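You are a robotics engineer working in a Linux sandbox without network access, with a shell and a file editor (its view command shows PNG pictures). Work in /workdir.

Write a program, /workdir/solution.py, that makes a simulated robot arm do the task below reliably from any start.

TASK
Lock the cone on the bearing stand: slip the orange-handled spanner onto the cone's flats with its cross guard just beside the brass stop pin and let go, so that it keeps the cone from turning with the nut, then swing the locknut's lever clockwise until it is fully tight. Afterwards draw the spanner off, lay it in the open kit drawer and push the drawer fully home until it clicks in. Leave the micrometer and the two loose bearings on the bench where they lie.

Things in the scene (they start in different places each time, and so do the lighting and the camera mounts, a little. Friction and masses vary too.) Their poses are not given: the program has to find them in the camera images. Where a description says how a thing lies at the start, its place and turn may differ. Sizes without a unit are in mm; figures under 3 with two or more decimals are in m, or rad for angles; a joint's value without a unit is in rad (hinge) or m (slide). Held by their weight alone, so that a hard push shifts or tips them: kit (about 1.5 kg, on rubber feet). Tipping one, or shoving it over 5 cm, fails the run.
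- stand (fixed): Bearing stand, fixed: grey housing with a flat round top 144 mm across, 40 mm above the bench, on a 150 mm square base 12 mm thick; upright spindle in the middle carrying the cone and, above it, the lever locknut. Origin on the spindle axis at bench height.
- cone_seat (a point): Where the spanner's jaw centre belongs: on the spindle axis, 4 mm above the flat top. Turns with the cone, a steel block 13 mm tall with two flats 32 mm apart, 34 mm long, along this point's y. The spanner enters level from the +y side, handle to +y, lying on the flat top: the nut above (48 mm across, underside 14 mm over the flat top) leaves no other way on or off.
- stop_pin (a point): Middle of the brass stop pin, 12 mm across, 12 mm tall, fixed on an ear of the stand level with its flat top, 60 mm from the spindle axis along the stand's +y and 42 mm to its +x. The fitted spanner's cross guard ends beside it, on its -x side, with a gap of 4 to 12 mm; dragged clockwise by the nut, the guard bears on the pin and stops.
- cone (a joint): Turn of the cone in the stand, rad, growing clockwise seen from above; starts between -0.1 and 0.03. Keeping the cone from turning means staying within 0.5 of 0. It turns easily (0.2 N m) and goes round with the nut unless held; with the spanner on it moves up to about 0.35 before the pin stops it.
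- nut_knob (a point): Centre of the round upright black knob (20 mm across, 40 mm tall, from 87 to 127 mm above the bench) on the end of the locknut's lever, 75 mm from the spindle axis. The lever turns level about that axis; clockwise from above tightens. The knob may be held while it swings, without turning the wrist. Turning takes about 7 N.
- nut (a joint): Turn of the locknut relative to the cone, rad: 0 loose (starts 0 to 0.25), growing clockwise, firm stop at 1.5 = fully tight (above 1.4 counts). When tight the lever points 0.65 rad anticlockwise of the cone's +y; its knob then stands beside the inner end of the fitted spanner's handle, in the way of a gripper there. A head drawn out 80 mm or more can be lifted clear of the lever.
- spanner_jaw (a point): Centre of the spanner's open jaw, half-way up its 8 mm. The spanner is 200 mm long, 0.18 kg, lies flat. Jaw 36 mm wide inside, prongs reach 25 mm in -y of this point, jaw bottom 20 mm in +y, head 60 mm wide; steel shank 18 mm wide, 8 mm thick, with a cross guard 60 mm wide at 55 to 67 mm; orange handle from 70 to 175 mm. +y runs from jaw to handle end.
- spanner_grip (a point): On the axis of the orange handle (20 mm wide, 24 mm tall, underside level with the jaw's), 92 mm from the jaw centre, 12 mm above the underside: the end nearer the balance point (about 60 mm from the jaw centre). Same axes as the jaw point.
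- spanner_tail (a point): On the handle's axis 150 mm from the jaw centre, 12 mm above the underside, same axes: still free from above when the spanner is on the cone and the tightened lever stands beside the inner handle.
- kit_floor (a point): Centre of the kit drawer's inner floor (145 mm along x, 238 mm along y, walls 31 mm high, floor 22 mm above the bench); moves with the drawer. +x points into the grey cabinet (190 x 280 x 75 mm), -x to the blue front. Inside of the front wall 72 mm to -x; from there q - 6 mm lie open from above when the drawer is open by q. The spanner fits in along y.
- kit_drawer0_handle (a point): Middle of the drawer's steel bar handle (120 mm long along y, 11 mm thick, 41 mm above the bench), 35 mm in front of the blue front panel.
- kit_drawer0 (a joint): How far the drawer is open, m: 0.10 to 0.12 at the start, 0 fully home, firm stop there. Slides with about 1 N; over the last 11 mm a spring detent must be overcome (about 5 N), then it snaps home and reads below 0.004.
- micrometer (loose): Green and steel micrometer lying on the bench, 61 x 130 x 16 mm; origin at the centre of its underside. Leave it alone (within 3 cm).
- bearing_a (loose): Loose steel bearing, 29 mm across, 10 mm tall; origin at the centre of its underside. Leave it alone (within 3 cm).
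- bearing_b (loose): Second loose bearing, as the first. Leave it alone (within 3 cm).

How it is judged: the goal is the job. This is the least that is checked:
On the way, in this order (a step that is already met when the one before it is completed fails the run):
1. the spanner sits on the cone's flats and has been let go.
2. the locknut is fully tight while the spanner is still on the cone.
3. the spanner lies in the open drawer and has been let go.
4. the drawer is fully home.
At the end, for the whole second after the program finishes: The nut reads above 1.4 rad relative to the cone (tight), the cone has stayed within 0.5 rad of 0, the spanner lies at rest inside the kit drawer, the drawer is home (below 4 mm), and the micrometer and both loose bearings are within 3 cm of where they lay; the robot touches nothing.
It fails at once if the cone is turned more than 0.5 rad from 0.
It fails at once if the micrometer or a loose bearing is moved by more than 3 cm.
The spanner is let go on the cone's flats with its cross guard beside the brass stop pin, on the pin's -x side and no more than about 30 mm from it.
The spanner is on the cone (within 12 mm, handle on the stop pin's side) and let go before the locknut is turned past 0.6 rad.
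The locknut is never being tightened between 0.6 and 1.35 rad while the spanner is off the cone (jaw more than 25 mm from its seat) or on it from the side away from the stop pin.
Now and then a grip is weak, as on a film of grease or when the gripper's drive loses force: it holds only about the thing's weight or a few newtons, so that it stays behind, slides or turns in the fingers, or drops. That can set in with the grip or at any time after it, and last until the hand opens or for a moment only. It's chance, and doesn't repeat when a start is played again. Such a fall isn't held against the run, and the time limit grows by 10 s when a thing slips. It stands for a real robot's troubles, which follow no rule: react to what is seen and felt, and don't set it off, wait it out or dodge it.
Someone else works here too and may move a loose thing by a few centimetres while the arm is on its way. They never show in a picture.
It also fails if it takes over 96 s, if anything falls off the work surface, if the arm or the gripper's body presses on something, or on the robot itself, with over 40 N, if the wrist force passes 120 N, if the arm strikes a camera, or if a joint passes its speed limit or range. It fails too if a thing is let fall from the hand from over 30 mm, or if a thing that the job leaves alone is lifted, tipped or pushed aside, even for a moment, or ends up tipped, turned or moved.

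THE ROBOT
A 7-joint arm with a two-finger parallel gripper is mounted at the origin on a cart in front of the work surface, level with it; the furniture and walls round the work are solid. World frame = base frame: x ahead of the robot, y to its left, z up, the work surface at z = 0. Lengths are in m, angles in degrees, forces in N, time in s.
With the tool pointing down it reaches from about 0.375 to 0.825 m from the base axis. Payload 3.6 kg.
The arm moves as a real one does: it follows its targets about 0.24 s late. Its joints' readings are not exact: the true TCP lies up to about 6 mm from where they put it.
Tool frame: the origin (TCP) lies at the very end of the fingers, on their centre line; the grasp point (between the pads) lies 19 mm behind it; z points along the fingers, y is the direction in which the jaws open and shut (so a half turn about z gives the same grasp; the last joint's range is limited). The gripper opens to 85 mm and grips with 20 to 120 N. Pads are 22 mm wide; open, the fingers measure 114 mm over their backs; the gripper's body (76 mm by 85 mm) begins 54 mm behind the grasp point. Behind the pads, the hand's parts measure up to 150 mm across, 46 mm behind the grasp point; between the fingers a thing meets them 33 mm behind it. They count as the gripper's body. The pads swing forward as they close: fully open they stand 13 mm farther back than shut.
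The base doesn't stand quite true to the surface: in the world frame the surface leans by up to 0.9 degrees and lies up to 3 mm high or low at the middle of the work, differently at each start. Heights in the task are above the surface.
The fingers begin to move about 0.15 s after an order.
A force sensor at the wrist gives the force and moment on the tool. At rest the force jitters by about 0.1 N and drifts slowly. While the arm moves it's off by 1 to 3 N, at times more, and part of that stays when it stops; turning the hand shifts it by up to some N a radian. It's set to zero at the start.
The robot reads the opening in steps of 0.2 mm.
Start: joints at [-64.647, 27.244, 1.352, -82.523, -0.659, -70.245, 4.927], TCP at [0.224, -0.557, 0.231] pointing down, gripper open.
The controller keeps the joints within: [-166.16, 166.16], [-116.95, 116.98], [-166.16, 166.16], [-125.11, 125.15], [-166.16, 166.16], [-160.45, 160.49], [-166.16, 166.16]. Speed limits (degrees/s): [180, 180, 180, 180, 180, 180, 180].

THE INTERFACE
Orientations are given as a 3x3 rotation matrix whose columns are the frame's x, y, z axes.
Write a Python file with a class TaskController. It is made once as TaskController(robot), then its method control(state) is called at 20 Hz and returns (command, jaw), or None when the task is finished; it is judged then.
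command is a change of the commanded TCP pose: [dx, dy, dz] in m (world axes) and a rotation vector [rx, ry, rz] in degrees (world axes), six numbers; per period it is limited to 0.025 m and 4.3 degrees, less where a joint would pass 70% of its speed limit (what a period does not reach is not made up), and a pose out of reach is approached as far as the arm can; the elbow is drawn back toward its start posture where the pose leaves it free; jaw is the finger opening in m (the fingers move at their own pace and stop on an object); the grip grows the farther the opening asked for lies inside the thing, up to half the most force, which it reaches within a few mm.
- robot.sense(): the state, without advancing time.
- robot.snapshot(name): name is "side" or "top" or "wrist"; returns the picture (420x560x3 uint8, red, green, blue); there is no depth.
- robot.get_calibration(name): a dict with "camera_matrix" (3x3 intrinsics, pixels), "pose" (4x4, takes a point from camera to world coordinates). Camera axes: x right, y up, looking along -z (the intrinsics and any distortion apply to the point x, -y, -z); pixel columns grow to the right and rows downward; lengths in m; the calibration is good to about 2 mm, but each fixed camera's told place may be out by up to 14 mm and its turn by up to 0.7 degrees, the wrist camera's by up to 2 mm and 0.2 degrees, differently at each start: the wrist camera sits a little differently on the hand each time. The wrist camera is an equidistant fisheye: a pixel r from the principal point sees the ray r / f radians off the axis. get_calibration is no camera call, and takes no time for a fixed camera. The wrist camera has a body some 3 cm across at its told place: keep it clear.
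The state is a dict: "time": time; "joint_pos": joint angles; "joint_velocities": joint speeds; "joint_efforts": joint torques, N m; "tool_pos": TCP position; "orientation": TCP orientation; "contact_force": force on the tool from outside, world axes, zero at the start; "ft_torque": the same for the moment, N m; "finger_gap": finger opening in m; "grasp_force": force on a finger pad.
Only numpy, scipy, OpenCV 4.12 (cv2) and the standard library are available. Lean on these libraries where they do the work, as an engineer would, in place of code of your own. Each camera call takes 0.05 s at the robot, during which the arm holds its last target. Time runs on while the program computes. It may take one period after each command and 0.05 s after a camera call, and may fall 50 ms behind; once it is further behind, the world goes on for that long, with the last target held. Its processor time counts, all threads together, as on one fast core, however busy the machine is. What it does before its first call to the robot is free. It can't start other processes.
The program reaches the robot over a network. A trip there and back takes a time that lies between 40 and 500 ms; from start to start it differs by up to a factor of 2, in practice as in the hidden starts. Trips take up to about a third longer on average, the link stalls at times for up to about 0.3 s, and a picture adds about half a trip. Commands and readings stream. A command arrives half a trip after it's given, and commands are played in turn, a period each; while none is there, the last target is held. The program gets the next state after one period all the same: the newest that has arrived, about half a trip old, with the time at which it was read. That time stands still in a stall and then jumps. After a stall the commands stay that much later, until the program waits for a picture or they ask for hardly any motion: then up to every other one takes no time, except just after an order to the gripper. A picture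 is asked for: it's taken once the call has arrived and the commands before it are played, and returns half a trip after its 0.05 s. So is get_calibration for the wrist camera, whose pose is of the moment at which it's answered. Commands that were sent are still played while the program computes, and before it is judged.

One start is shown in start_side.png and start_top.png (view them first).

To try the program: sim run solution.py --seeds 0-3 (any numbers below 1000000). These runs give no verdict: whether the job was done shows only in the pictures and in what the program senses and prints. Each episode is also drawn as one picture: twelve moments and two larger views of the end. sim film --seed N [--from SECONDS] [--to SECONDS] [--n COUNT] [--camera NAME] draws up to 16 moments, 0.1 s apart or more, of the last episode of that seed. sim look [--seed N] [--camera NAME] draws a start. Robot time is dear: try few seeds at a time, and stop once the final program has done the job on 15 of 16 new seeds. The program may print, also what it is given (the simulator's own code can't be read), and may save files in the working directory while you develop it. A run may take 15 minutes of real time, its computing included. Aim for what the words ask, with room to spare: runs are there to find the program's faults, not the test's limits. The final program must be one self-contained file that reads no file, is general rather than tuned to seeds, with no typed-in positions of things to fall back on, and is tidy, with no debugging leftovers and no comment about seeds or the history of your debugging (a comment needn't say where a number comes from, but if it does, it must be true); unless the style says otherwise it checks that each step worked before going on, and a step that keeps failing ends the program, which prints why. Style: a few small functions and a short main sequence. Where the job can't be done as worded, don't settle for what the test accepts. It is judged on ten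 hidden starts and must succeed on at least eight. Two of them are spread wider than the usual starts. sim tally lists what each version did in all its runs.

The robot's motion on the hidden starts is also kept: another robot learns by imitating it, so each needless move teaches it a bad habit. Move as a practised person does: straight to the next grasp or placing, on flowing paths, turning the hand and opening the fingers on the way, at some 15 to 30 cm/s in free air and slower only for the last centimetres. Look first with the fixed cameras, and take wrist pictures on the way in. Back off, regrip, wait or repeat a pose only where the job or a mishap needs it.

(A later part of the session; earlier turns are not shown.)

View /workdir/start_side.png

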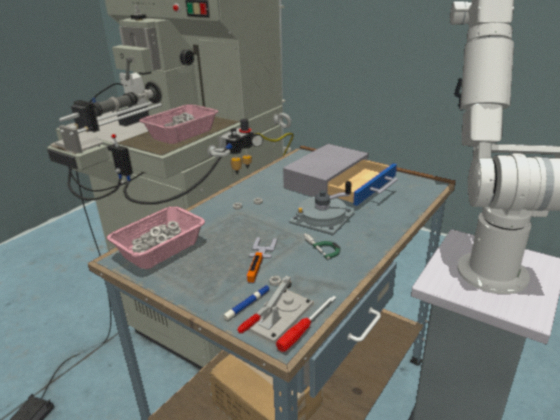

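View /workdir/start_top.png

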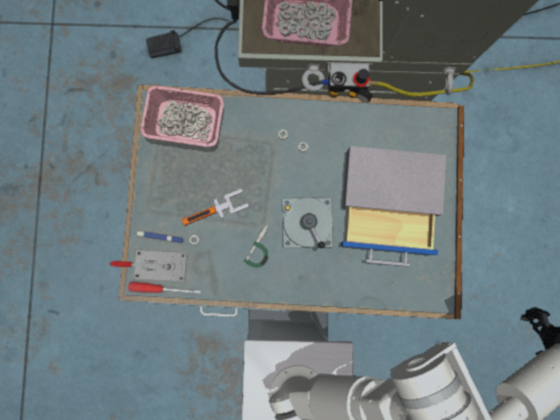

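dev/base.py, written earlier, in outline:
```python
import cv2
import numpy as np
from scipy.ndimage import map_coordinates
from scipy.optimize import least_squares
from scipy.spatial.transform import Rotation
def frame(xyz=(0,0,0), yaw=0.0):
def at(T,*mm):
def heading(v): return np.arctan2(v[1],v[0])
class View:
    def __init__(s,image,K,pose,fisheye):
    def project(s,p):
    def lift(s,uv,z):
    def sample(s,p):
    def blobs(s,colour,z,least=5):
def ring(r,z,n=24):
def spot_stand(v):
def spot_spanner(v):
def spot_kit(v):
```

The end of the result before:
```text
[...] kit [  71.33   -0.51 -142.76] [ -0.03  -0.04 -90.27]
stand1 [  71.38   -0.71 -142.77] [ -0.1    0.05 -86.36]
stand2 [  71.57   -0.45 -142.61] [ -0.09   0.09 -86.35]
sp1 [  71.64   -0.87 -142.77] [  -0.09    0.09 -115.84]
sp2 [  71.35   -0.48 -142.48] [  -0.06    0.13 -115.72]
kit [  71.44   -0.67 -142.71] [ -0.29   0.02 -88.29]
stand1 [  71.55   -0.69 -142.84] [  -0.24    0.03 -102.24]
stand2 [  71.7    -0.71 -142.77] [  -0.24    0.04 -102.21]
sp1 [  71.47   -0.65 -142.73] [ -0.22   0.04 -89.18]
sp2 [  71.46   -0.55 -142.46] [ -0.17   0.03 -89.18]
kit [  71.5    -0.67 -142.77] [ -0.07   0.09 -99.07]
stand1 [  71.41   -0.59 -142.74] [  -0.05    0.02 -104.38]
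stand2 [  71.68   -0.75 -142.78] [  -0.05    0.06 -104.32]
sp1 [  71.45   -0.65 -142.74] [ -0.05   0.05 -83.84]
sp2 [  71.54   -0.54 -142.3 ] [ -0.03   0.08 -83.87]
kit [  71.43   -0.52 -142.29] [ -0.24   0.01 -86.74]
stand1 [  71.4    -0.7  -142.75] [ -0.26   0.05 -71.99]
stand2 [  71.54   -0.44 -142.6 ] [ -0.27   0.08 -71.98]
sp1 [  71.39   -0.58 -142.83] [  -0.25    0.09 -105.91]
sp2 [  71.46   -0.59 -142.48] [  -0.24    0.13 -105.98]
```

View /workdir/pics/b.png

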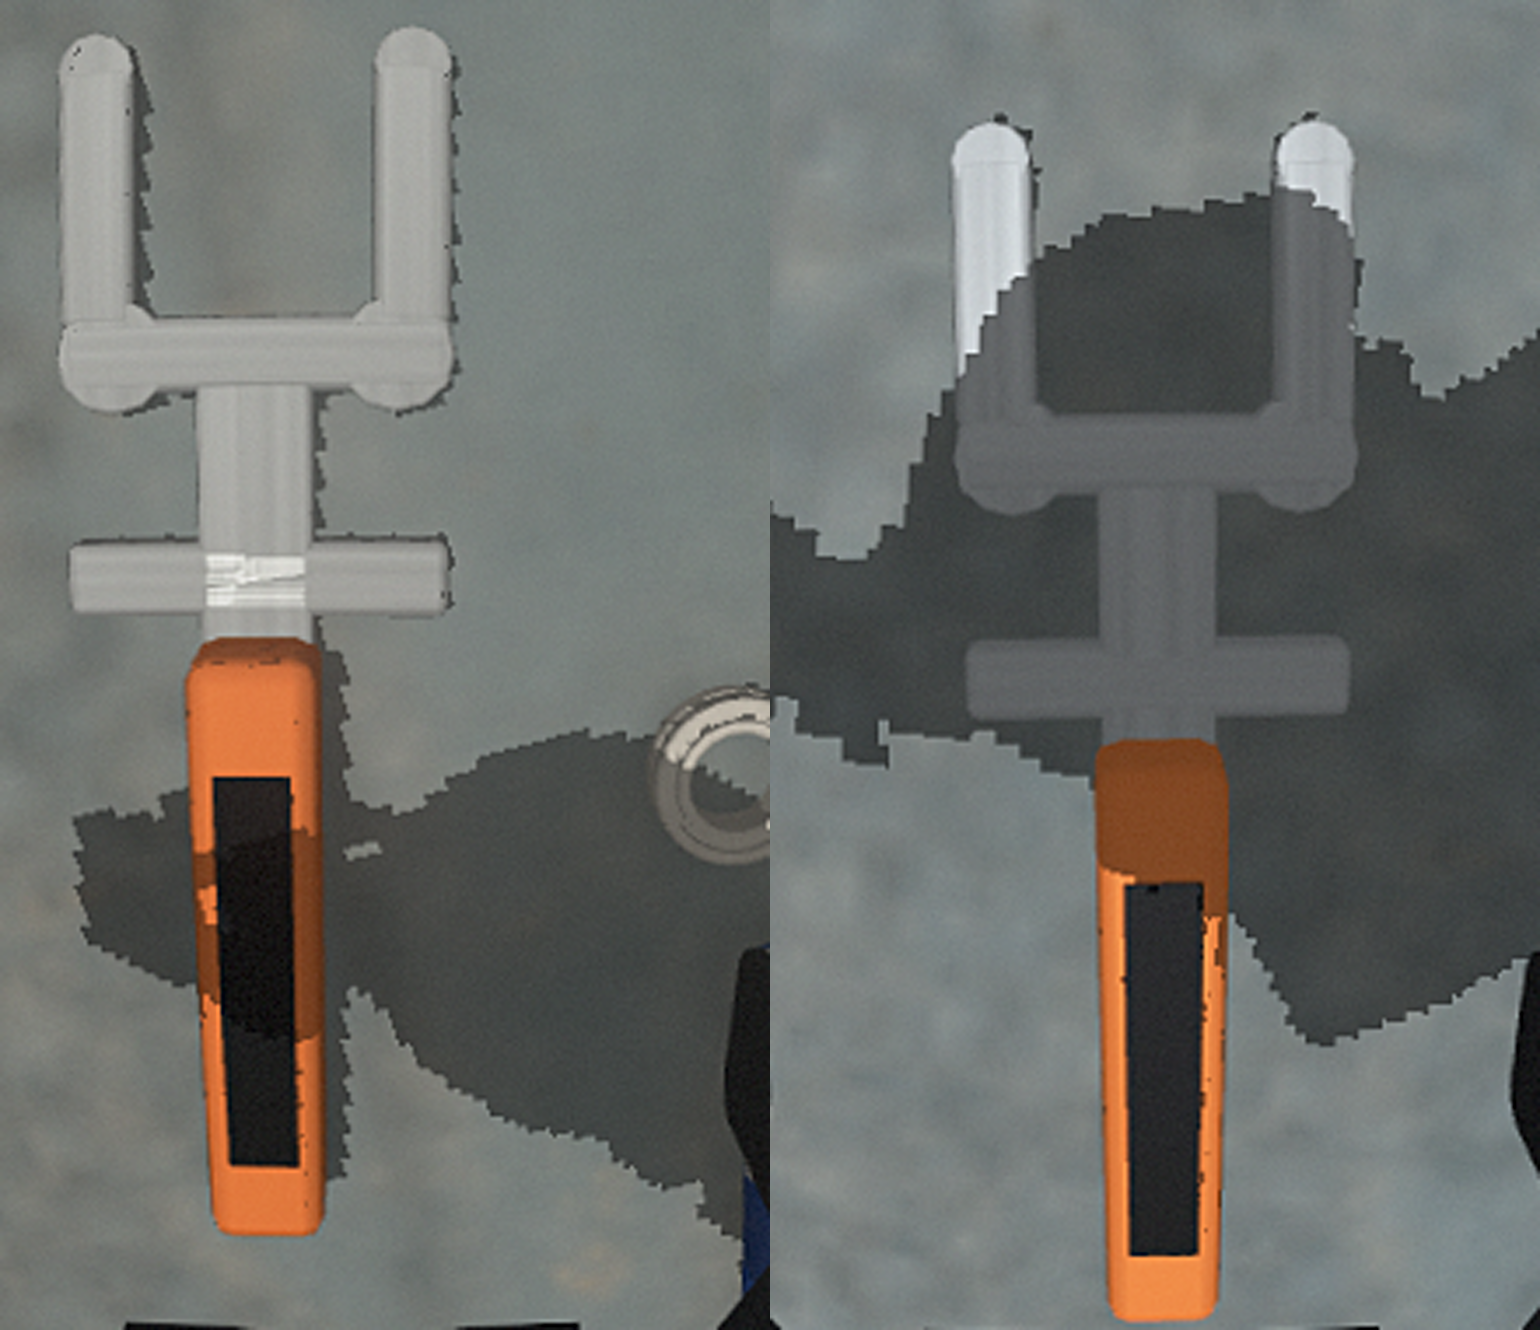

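```bash
cd /workdir; cat > dev/t2.py <<'E'
import sys,pickle,glob; sys.path.insert(0,'dev')
from base import *
np.set_printoptions(precision=2,suppress=True,linewidth=150)
ds=[pickle.load(open(f,'rb')) for f in sorted(glob.glob('d2/*.pkl'))]
for d in ds: print(d['log'][0][0]['tool_pos']*1e3, d['log'][0][0]['joint_pos'])
for f in sorted(glob.glob('data/*.pkl')): print(pickle.load(open(f,'rb'))['st']['tool_pos']*1e3)
for st,p in ds[0]['log'][8:42]:
    print(round(st['time'],2),st['tool_pos']*1e3,p*1e3,st['joint_pos'])
E
python3 dev/t2.py
```

```text
[ 227.61 -555.92  231.04] [-64.42  27.25   1.52 -82.53  -0.65 -70.13   4.96]
[ 228.12 -555.56  230.88] [-64.45  27.25   1.52 -82.53  -0.47 -70.14   4.92]
[ 227.39 -555.95  231.05] [-64.43  27.25   1.52 -82.53  -0.66 -70.15   4.88]
[ 224.12 -557.21  230.87] [-64.86  27.25   1.52 -82.53  -0.46 -70.13   4.83]
[ 227.39 -555.95  231.05]
[ 228.12 -555.56  230.88]
[ 224.12 -557.21  230.87]
[ 227.61 -555.92  231.04]
[ 222.54 -556.31  227.62]
[ 228.06 -555.36  228.67]
[ 224.02 -557.04  230.88]
[ 226.69 -554.46  229.79]
[ 223.28 -557.69  231.05]
[ 224.16 -557.19  230.88]
[ 224.1  -557.15  230.88]
[ 224.82 -557.    228.81]
[ 228.28 -555.52  230.88]
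[ 222.48 -556.09  227.62]
[ 225.22 -555.1   227.46]
[ 228.11 -555.18  228.67]
0.65 [ 227.77 -553.71  232.34] [ 248.73 -519.23  227.21] [-64.14  26.9    1.33 -82.91  -0.65 -69.94   5.72]
0.7 [ 227.86 -550.91  231.75] [ 254.03 -510.01  226.25] [-63.92  26.69   1.23 -83.35  -0.65 -69.76   6.23]
0.75 [ 228.16 -547.34  231.09] [ 259.81 -499.97  225.2 ] [-63.64  26.41   1.11 -83.91  -0.64 -69.53   6.9 ]
0.8 [ 229.05 -542.72  230.37] [ 266.02 -489.18  224.07] [-63.16  26.07   0.87 -84.58  -0.58 -69.24   7.74]
0.85 [ 232.86 -536.45  229.72] [ 272.61 -477.73  222.88] [-62.48  25.67   0.75 -85.33  -0.52 -68.92   8.75]
0.9 [ 238.56 -529.    228.91] [ 279.52 -465.72  221.62] [-61.62  25.21   0.68 -86.16  -0.42 -68.53   9.91]
0.95 [ 244.02 -520.81  228.14] [ 286.7  -453.23  220.32] [-60.66  24.71   0.54 -87.08  -0.35 -68.12  11.23]
1.0 [ 249.5  -511.99  227.29] [ 294.1  -440.38  218.98] [-59.63  24.16   0.38 -88.07  -0.28 -67.67  12.72]
1.05 [ 255.16 -502.5   226.35] [ 301.65 -427.26  217.61] [-58.52  23.58   0.22 -89.12  -0.21 -67.2   14.37]
1.1 [ 261.14 -492.34  225.33] [ 309.29 -413.97  216.22] [-57.34  22.98   0.06 -90.22  -0.14 -66.71  16.18]
1.15 [ 267.48 -481.55  224.24] [ 316.97 -400.64  214.83] [-56.06  22.36  -0.09 -91.34  -0.08 -66.21  18.13]
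1.2 [ 274.21 -470.15  223.08] [ 324.61 -387.36  213.44] [-54.7   21.73  -0.23 -92.48  -0.03 -65.7   20.22]
1.25 [ 281.46 -458.14  221.87] [ 332.16 -374.24  212.07] [-53.25  21.11  -0.34 -93.61   0.02 -65.19  22.43]
1.3 [ 288.98 -445.69  220.61] [ 339.56 -361.38  210.73] [-51.72  20.49  -0.43 -94.73   0.05 -64.69  24.76]
1.35 [ 296.77 -432.86  219.32] [ 346.74 -348.9   209.42] [-50.13  19.89  -0.5  -95.83   0.08 -64.2   27.17]
1.4 [ 304.85 -419.66  218.  ] [ 353.65 -336.88  208.17] [-48.47  19.32  -0.55 -96.88   0.09 -63.72  29.66]
1.45 [ 313.24 -406.12  216.67] [ 360.24 -325.43  206.97] [-46.75  18.77  -0.57 -97.88   0.1  -63.27  32.2 ]
1.5 [ 321.93 -392.23  215.33] [ 366.45 -314.64  205.84] [-44.95  18.27  -0.57 -98.82   0.1  -62.83  34.76]
1.55 [ 329.26 -379.54  214.08] [ 372.23 -304.6   204.8 ] [-43.35  17.81  -0.57 -99.68   0.13 -62.43  37.22]
1.6 [ 335.54 -367.78  212.8 ] [ 377.53 -295.39  203.83] [ -41.87   17.39   -0.58 -100.48    0.13  -62.06   39.76]
1.65 [ 342.26 -355.79  211.54] [ 382.31 -287.07  202.96] [ -40.32   17.03   -0.56 -101.2     0.13  -61.71   42.22]
1.7 [ 348.83 -344.19  210.33] [ 386.54 -279.73  202.2 ] [ -38.85   16.7    -0.5  -101.85    0.13  -61.38   44.64]
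1.75 [ 355.14 -332.96  209.14] [ 390.18 -273.41  201.54] [ -37.43   16.42   -0.42 -102.44    0.13  -61.08   46.98]
1.8 [ 361.18 -322.23  208.01] [ 393.19 -268.17  200.99] [ -36.07   16.17   -0.33 -102.95    0.13  -60.81   49.22]
1.85 [ 366.84 -312.13  206.94] [ 395.57 -264.04  200.56] [ -34.79   15.97   -0.23 -103.4     0.13  -60.57   51.33]
1.9 [ 372.03 -302.79  205.96] [ 397.27 -261.08  200.25] [ -33.6    15.81   -0.15 -103.78    0.12  -60.35   53.3 ]
1.95 [ 376.69 -294.38  205.09] [ 398.3  -259.29  200.06] [ -32.51   15.68   -0.07 -104.1     0.1   -60.16   55.09]
2.0 [ 380.84 -286.83  204.3 ] [ 398.65 -258.69  200.  ] [ -31.53   15.58    0.   -104.37    0.08  -60.     56.7 ]
2.05 [ 384.44 -280.24  203.61] [ 398.65 -258.69  200.  ] [ -30.67   15.51    0.05 -104.58    0.07  -59.86   58.09]
2.1 [ 387.46 -274.68  203.03] [ 398.65 -258.69  200.  ] [ -29.93   15.46    0.08 -104.75    0.06  -59.75   59.27]
2.15 [ 389.87 -270.19  202.56] [ 398.65 -258.69  200.  ] [ -29.33   15.42    0.1  -104.87    0.06  -59.66   60.22]
2.2 [ 391.66 -266.77  202.15] [ 398.65 -258.69  200.  ] [ -28.86   15.4     0.1  -104.97    0.06  -59.59   60.93]
2.25 [ 392.89 -264.23  201.71] [ 398.65 -258.69  200.  ] [ -28.51   15.4     0.1  -105.04    0.06  -59.55   61.44]
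2.3 [ 393.77 -262.41  201.41] [ 398.65 -258.69  200.  ] [ -28.27   15.4     0.09 -105.09    0.06  -59.51   61.79]
```

```bash
cd /workdir; cat > dev/fit.py <<'E'
from base import *
from scipy.ndimage import gaussian_filter1d
def line(a,b,step=4):
    a,b=np.array(a,float),np.array(b,float); n=max(2,round(np.linalg.norm(b-a)/step))
    p=a+(b-a)*(np.arange(n)[:,None]+.5)/n
    return np.stack([p,p+(b-a)/np.linalg.norm(b-a)],1)
def arc(x,y,z,r,start=0,stop=360,step=4):
    n=max(3,round(np.radians(stop-start)*r/step)); a=np.radians(start+(stop-start)*(np.arange(n)+.5)/n)
    p=np.c_[x+r*np.cos(a),y+r*np.sin(a),np.full(n,z)]
    return np.stack([p,p+np.c_[-np.sin(a),np.cos(a),0*a]],1)
def nudge(T,d):
    D=np.eye(4); D[:3,:3]=Rotation.from_rotvec(d[3:],degrees=True).as_matrix(); D[:3,3]=np.asarray(d[:3])*MM; return T@D
def profiles(v,T,model,R=32):
    uv=v.project(at(T,model)); t=uv[:,1]-uv[:,0]; t/=np.linalg.norm(t,axis=1,keepdims=True); n=t[:,::-1]*[1,-1]; uv=uv[:,0]
    s=np.arange(-2*R,2*R+1)/2
    g=(uv[:,None]+n[:,None]*s[:,None]).astype(np.float32)
    L=np.log(v.image.astype(np.float32)+12)
    prof=sum(cv2.remap(L,g+(k*t[:,None]).astype(np.float32),None,cv2.INTER_LINEAR,borderMode=cv2.BORDER_REPLICATE) for k in(-2,-1,0,1,2))/5
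    d=gaussian_filter1d(prof,1.6,axis=1,order=1)
    m=d.mean(2); e=np.sqrt(m**2+9*d.var(2))
    return uv,n,e**2/(e**2+.02**2)*.7+.3*e/(e+.1)
def fit(v,T,model,spread,rounds=7):
    rng=np.random.default_rng(0); spread=np.array(spread,float)
    uv,n,E=profiles(v,T,model)
    J=np.array([((v.project(at(nudge(T,d*.1),model[:,0]))-uv)*n).sum(1)*20 for d in np.eye(6)])
    mean=np.zeros(6); cov=np.diag(spread**2); rows=np.arange(len(E))*E.shape[1]
    for k in range(rounds*2):
        d=rng.multivariate_normal(mean,cov,500,method='eigh')
        off=d@J
        blur=np.median(off.std(0))*.3+.3
        B=gaussian_filter1d(E,blur,axis=1)
        sc=B.ravel()[rows+np.clip(off+64.5,0,128).astype(int)].mean(1)
        el=d[np.argsort(sc)[-40:]]; cov=(el-mean).T@(el-mean)/40*.5+np.cov(el.T)*.7; mean=el.mean(0)
    return nudge(T,mean),sc.max()
def resid(v,T,model,w=6):
    uv,n,E=profiles(v,T,model); e=gaussian_filter1d(E.mean(0),1)[64-w:65+w]
    px=np.linalg.norm(v.project(at(T,model[:,0]))-v.project(at(T,model[:,1])),axis=1).mean()
    return (np.argmax(e)-w)/2/px
def draw(v,T,model,k=3,im=None):
    im=cv2.resize(v.image[...,::-1],None,fx=k,fy=k,interpolation=cv2.INTER_CUBIC) if im is None else im
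    for p in v.project(at(T,model[:,0])): cv2.circle(im,tuple(((p+.5)*k-.5).round().astype(int).tolist()),1,(0,255,0),-1)
    return im
def plan(v,T,z,xr,yr,k=5):
    X,Y=np.meshgrid(np.arange(xr[0],xr[1],1/k),np.arange(yr[0],yr[1],1/k))
    im=v.sample(at(T,np.stack([X,Y,0*X+z],-1))).astype(np.uint8)[...,::-1].copy()
    im=(255*(im/255.)**.7).astype(np.uint8)
    for x in range(xr[0],xr[1],10):
        for y in range(yr[0],yr[1],10): cv2.circle(im,((x-xr[0])*k,(y-yr[0])*k),2 if x and y else 3,(0,255,0) if x and y else (0,0,255),-1)
    return im
def wv(q): return View(q['im'],q['cal']['camera_matrix'],q['cal']['pose'],True)
def both(m): return np.vstack([m,m*[-1,1,1]])
STAND=np.vstack([arc(0,0,40,72,step=5),arc(42,60,52,6,step=2)]+[line((x*75,-70,11),(x*75,70,11),6) for x in(-1,1)]+[line((-70,x*75,11),(70,x*75,11),6) for x in(-1,1)])
SP=both(np.vstack([line((18,-18,6),(18,16,6)),line((30,-18,6),(30,28,6)),arc(24,-19,7,6,180,360,3),line((0,20,7),(13,20,7)),line((9,36,6),(9,54,6)),line((11,55,7),(29,55,7)),line((11,67,7),(29,67,7)),line((30,56,7),(30,66,7)),line((10,76,21),(10,170,21),6),line((0,175,23),(8,175,23),2)]))
E
cat > dev/t3.py <<'E'
import sys,pickle,glob,time; sys.path.insert(0,'dev')
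from fit import *
np.set_printoptions(precision=2,suppress=True,linewidth=150)
ds=[pickle.load(open(f,'rb')) for f in sorted(glob.glob('d2/*.pkl'))]
f=lambda T:(T[:3,3]*1e3,round(np.degrees(heading(T[:,0])),2))
A=[];B=[]
for d in ds:
    for k in (1,2):
        v=wv(d['pics'][k]); S=spot_stand(v)[1]; t=time.process_time(); S1,sc=fit(v,S,STAND,(3,3,4,0,0,2));t=time.process_time()-t; S2,sc=fit(v,S1,STAND,(1,1,2,0,0,1))
        print('S',*f(S),*f(S1),*f(S2),round(sc,2),round(t,3))
    A.append(np.hstack([plan(v,S2,z,(-90,90),(-90,90),3) for z in (14,40,70)]))
    for k in (3,4):
        v=wv(d['pics'][k]); o=spot_spanner(v)
        if not o: continue
        S=o[0][1]; S1,sc=fit(v,S,SP,(3,5,4,0,0,2)); S2,sc=fit(v,S1,SP,(1,1,2,0,0,1))
        print('P',*f(S),*f(S1),*f(S2),round(sc,2)); b=np.hstack([plan(v,S2,z,(-40,40),(-40,190),5) for z in (8,24)])
    B.append(b)
cv2.imwrite('pics/a.png',np.vstack(A[:3]));cv2.imwrite('pics/b.png',np.hstack(B[2:]))
E
OMP_NUM_THREADS=1 python3 dev/t3.py
```

View /workdir/pics/a.png

View /workdir/pics/b.png

```text
S [639.37  56.18  -0.  ] 148.0 [628.8   44.67  35.77] 155.77 [628.97  43.9   34.86] 156.38 0.21 0.033
S [617.97  81.52   0.  ] 174.0 [619.25  79.28  -0.2 ] 172.32 [619.44  78.09   0.24] 171.83 0.18 0.026
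P [581.55 189.89   0.  ] -25.62 [581.6  190.27   0.63] -25.61 [581.5  190.46  -0.5 ] -25.68 0.78
P [577.   181.45   0.  ] -25.38 [579.85 190.79  -2.59] -26.01 [579.85 190.63  -1.85] -25.94 0.7
S [690.27  68.25   0.  ] 132.0 [686.89  89.23   1.44] 148.72 [683.25  88.84   3.09] 149.59 0.22 0.029
S [679.59  97.06  -0.  ] 156.0 [679.85 105.29 -12.79] 159.73 [680.47 105.41 -14.08] 159.4 0.22 0.027
P [639.34 215.47   0.  ] 0.87 [640.29 213.64  -0.45] 1.36 [640.26 213.42   0.34] 1.31 0.81
P [639.05 213.42   0.  ] 0.99 [639.4  212.54   1.  ] 1.22 [639.44 212.88  -0.04] 1.2 0.79
S [575.94  85.15   0.  ] -20.0 [579.39  79.81   1.36] -13.88 [579.64  79.87   1.11] -13.92 0.46 0.027
S [698.16 162.24  -0.  ] 154.0 [702.3  161.68  -6.7 ] 151.02 [701.83 161.26  -5.71] 150.77 0.22 0.026
P [619.49 234.8    0.  ] 7.11 [619.49 232.48   4.99] 6.97 [619.68 232.3    5.07] 6.99 0.81
P [617.74 234.11   0.  ] 6.78 [618.7  231.53   4.28] 6.93 [618.72 231.55   4.64] 6.97 0.77
S [644.82 175.52  -0.  ] 180.0 [646.34 178.46  -6.07] 179.38 [648.01 178.47  -9.51] 177.67 0.21 0.027
S [582.88  42.8    0.  ] 20.0 [576.81  46.22  -3.06] 15.13 [576.51  45.61  -0.11] 15.3 0.41 0.026
P [493.06 214.09   0.  ] -16.08 [493.3 214.3  -0.4] -16.08 [493.59 214.5   -0.78] -16.06 0.79
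P [492.37 213.16   0.  ] -16.02 [492.86 213.47  -1.25] -15.85 [492.84 213.67  -0.78] -15.92 0.75
```

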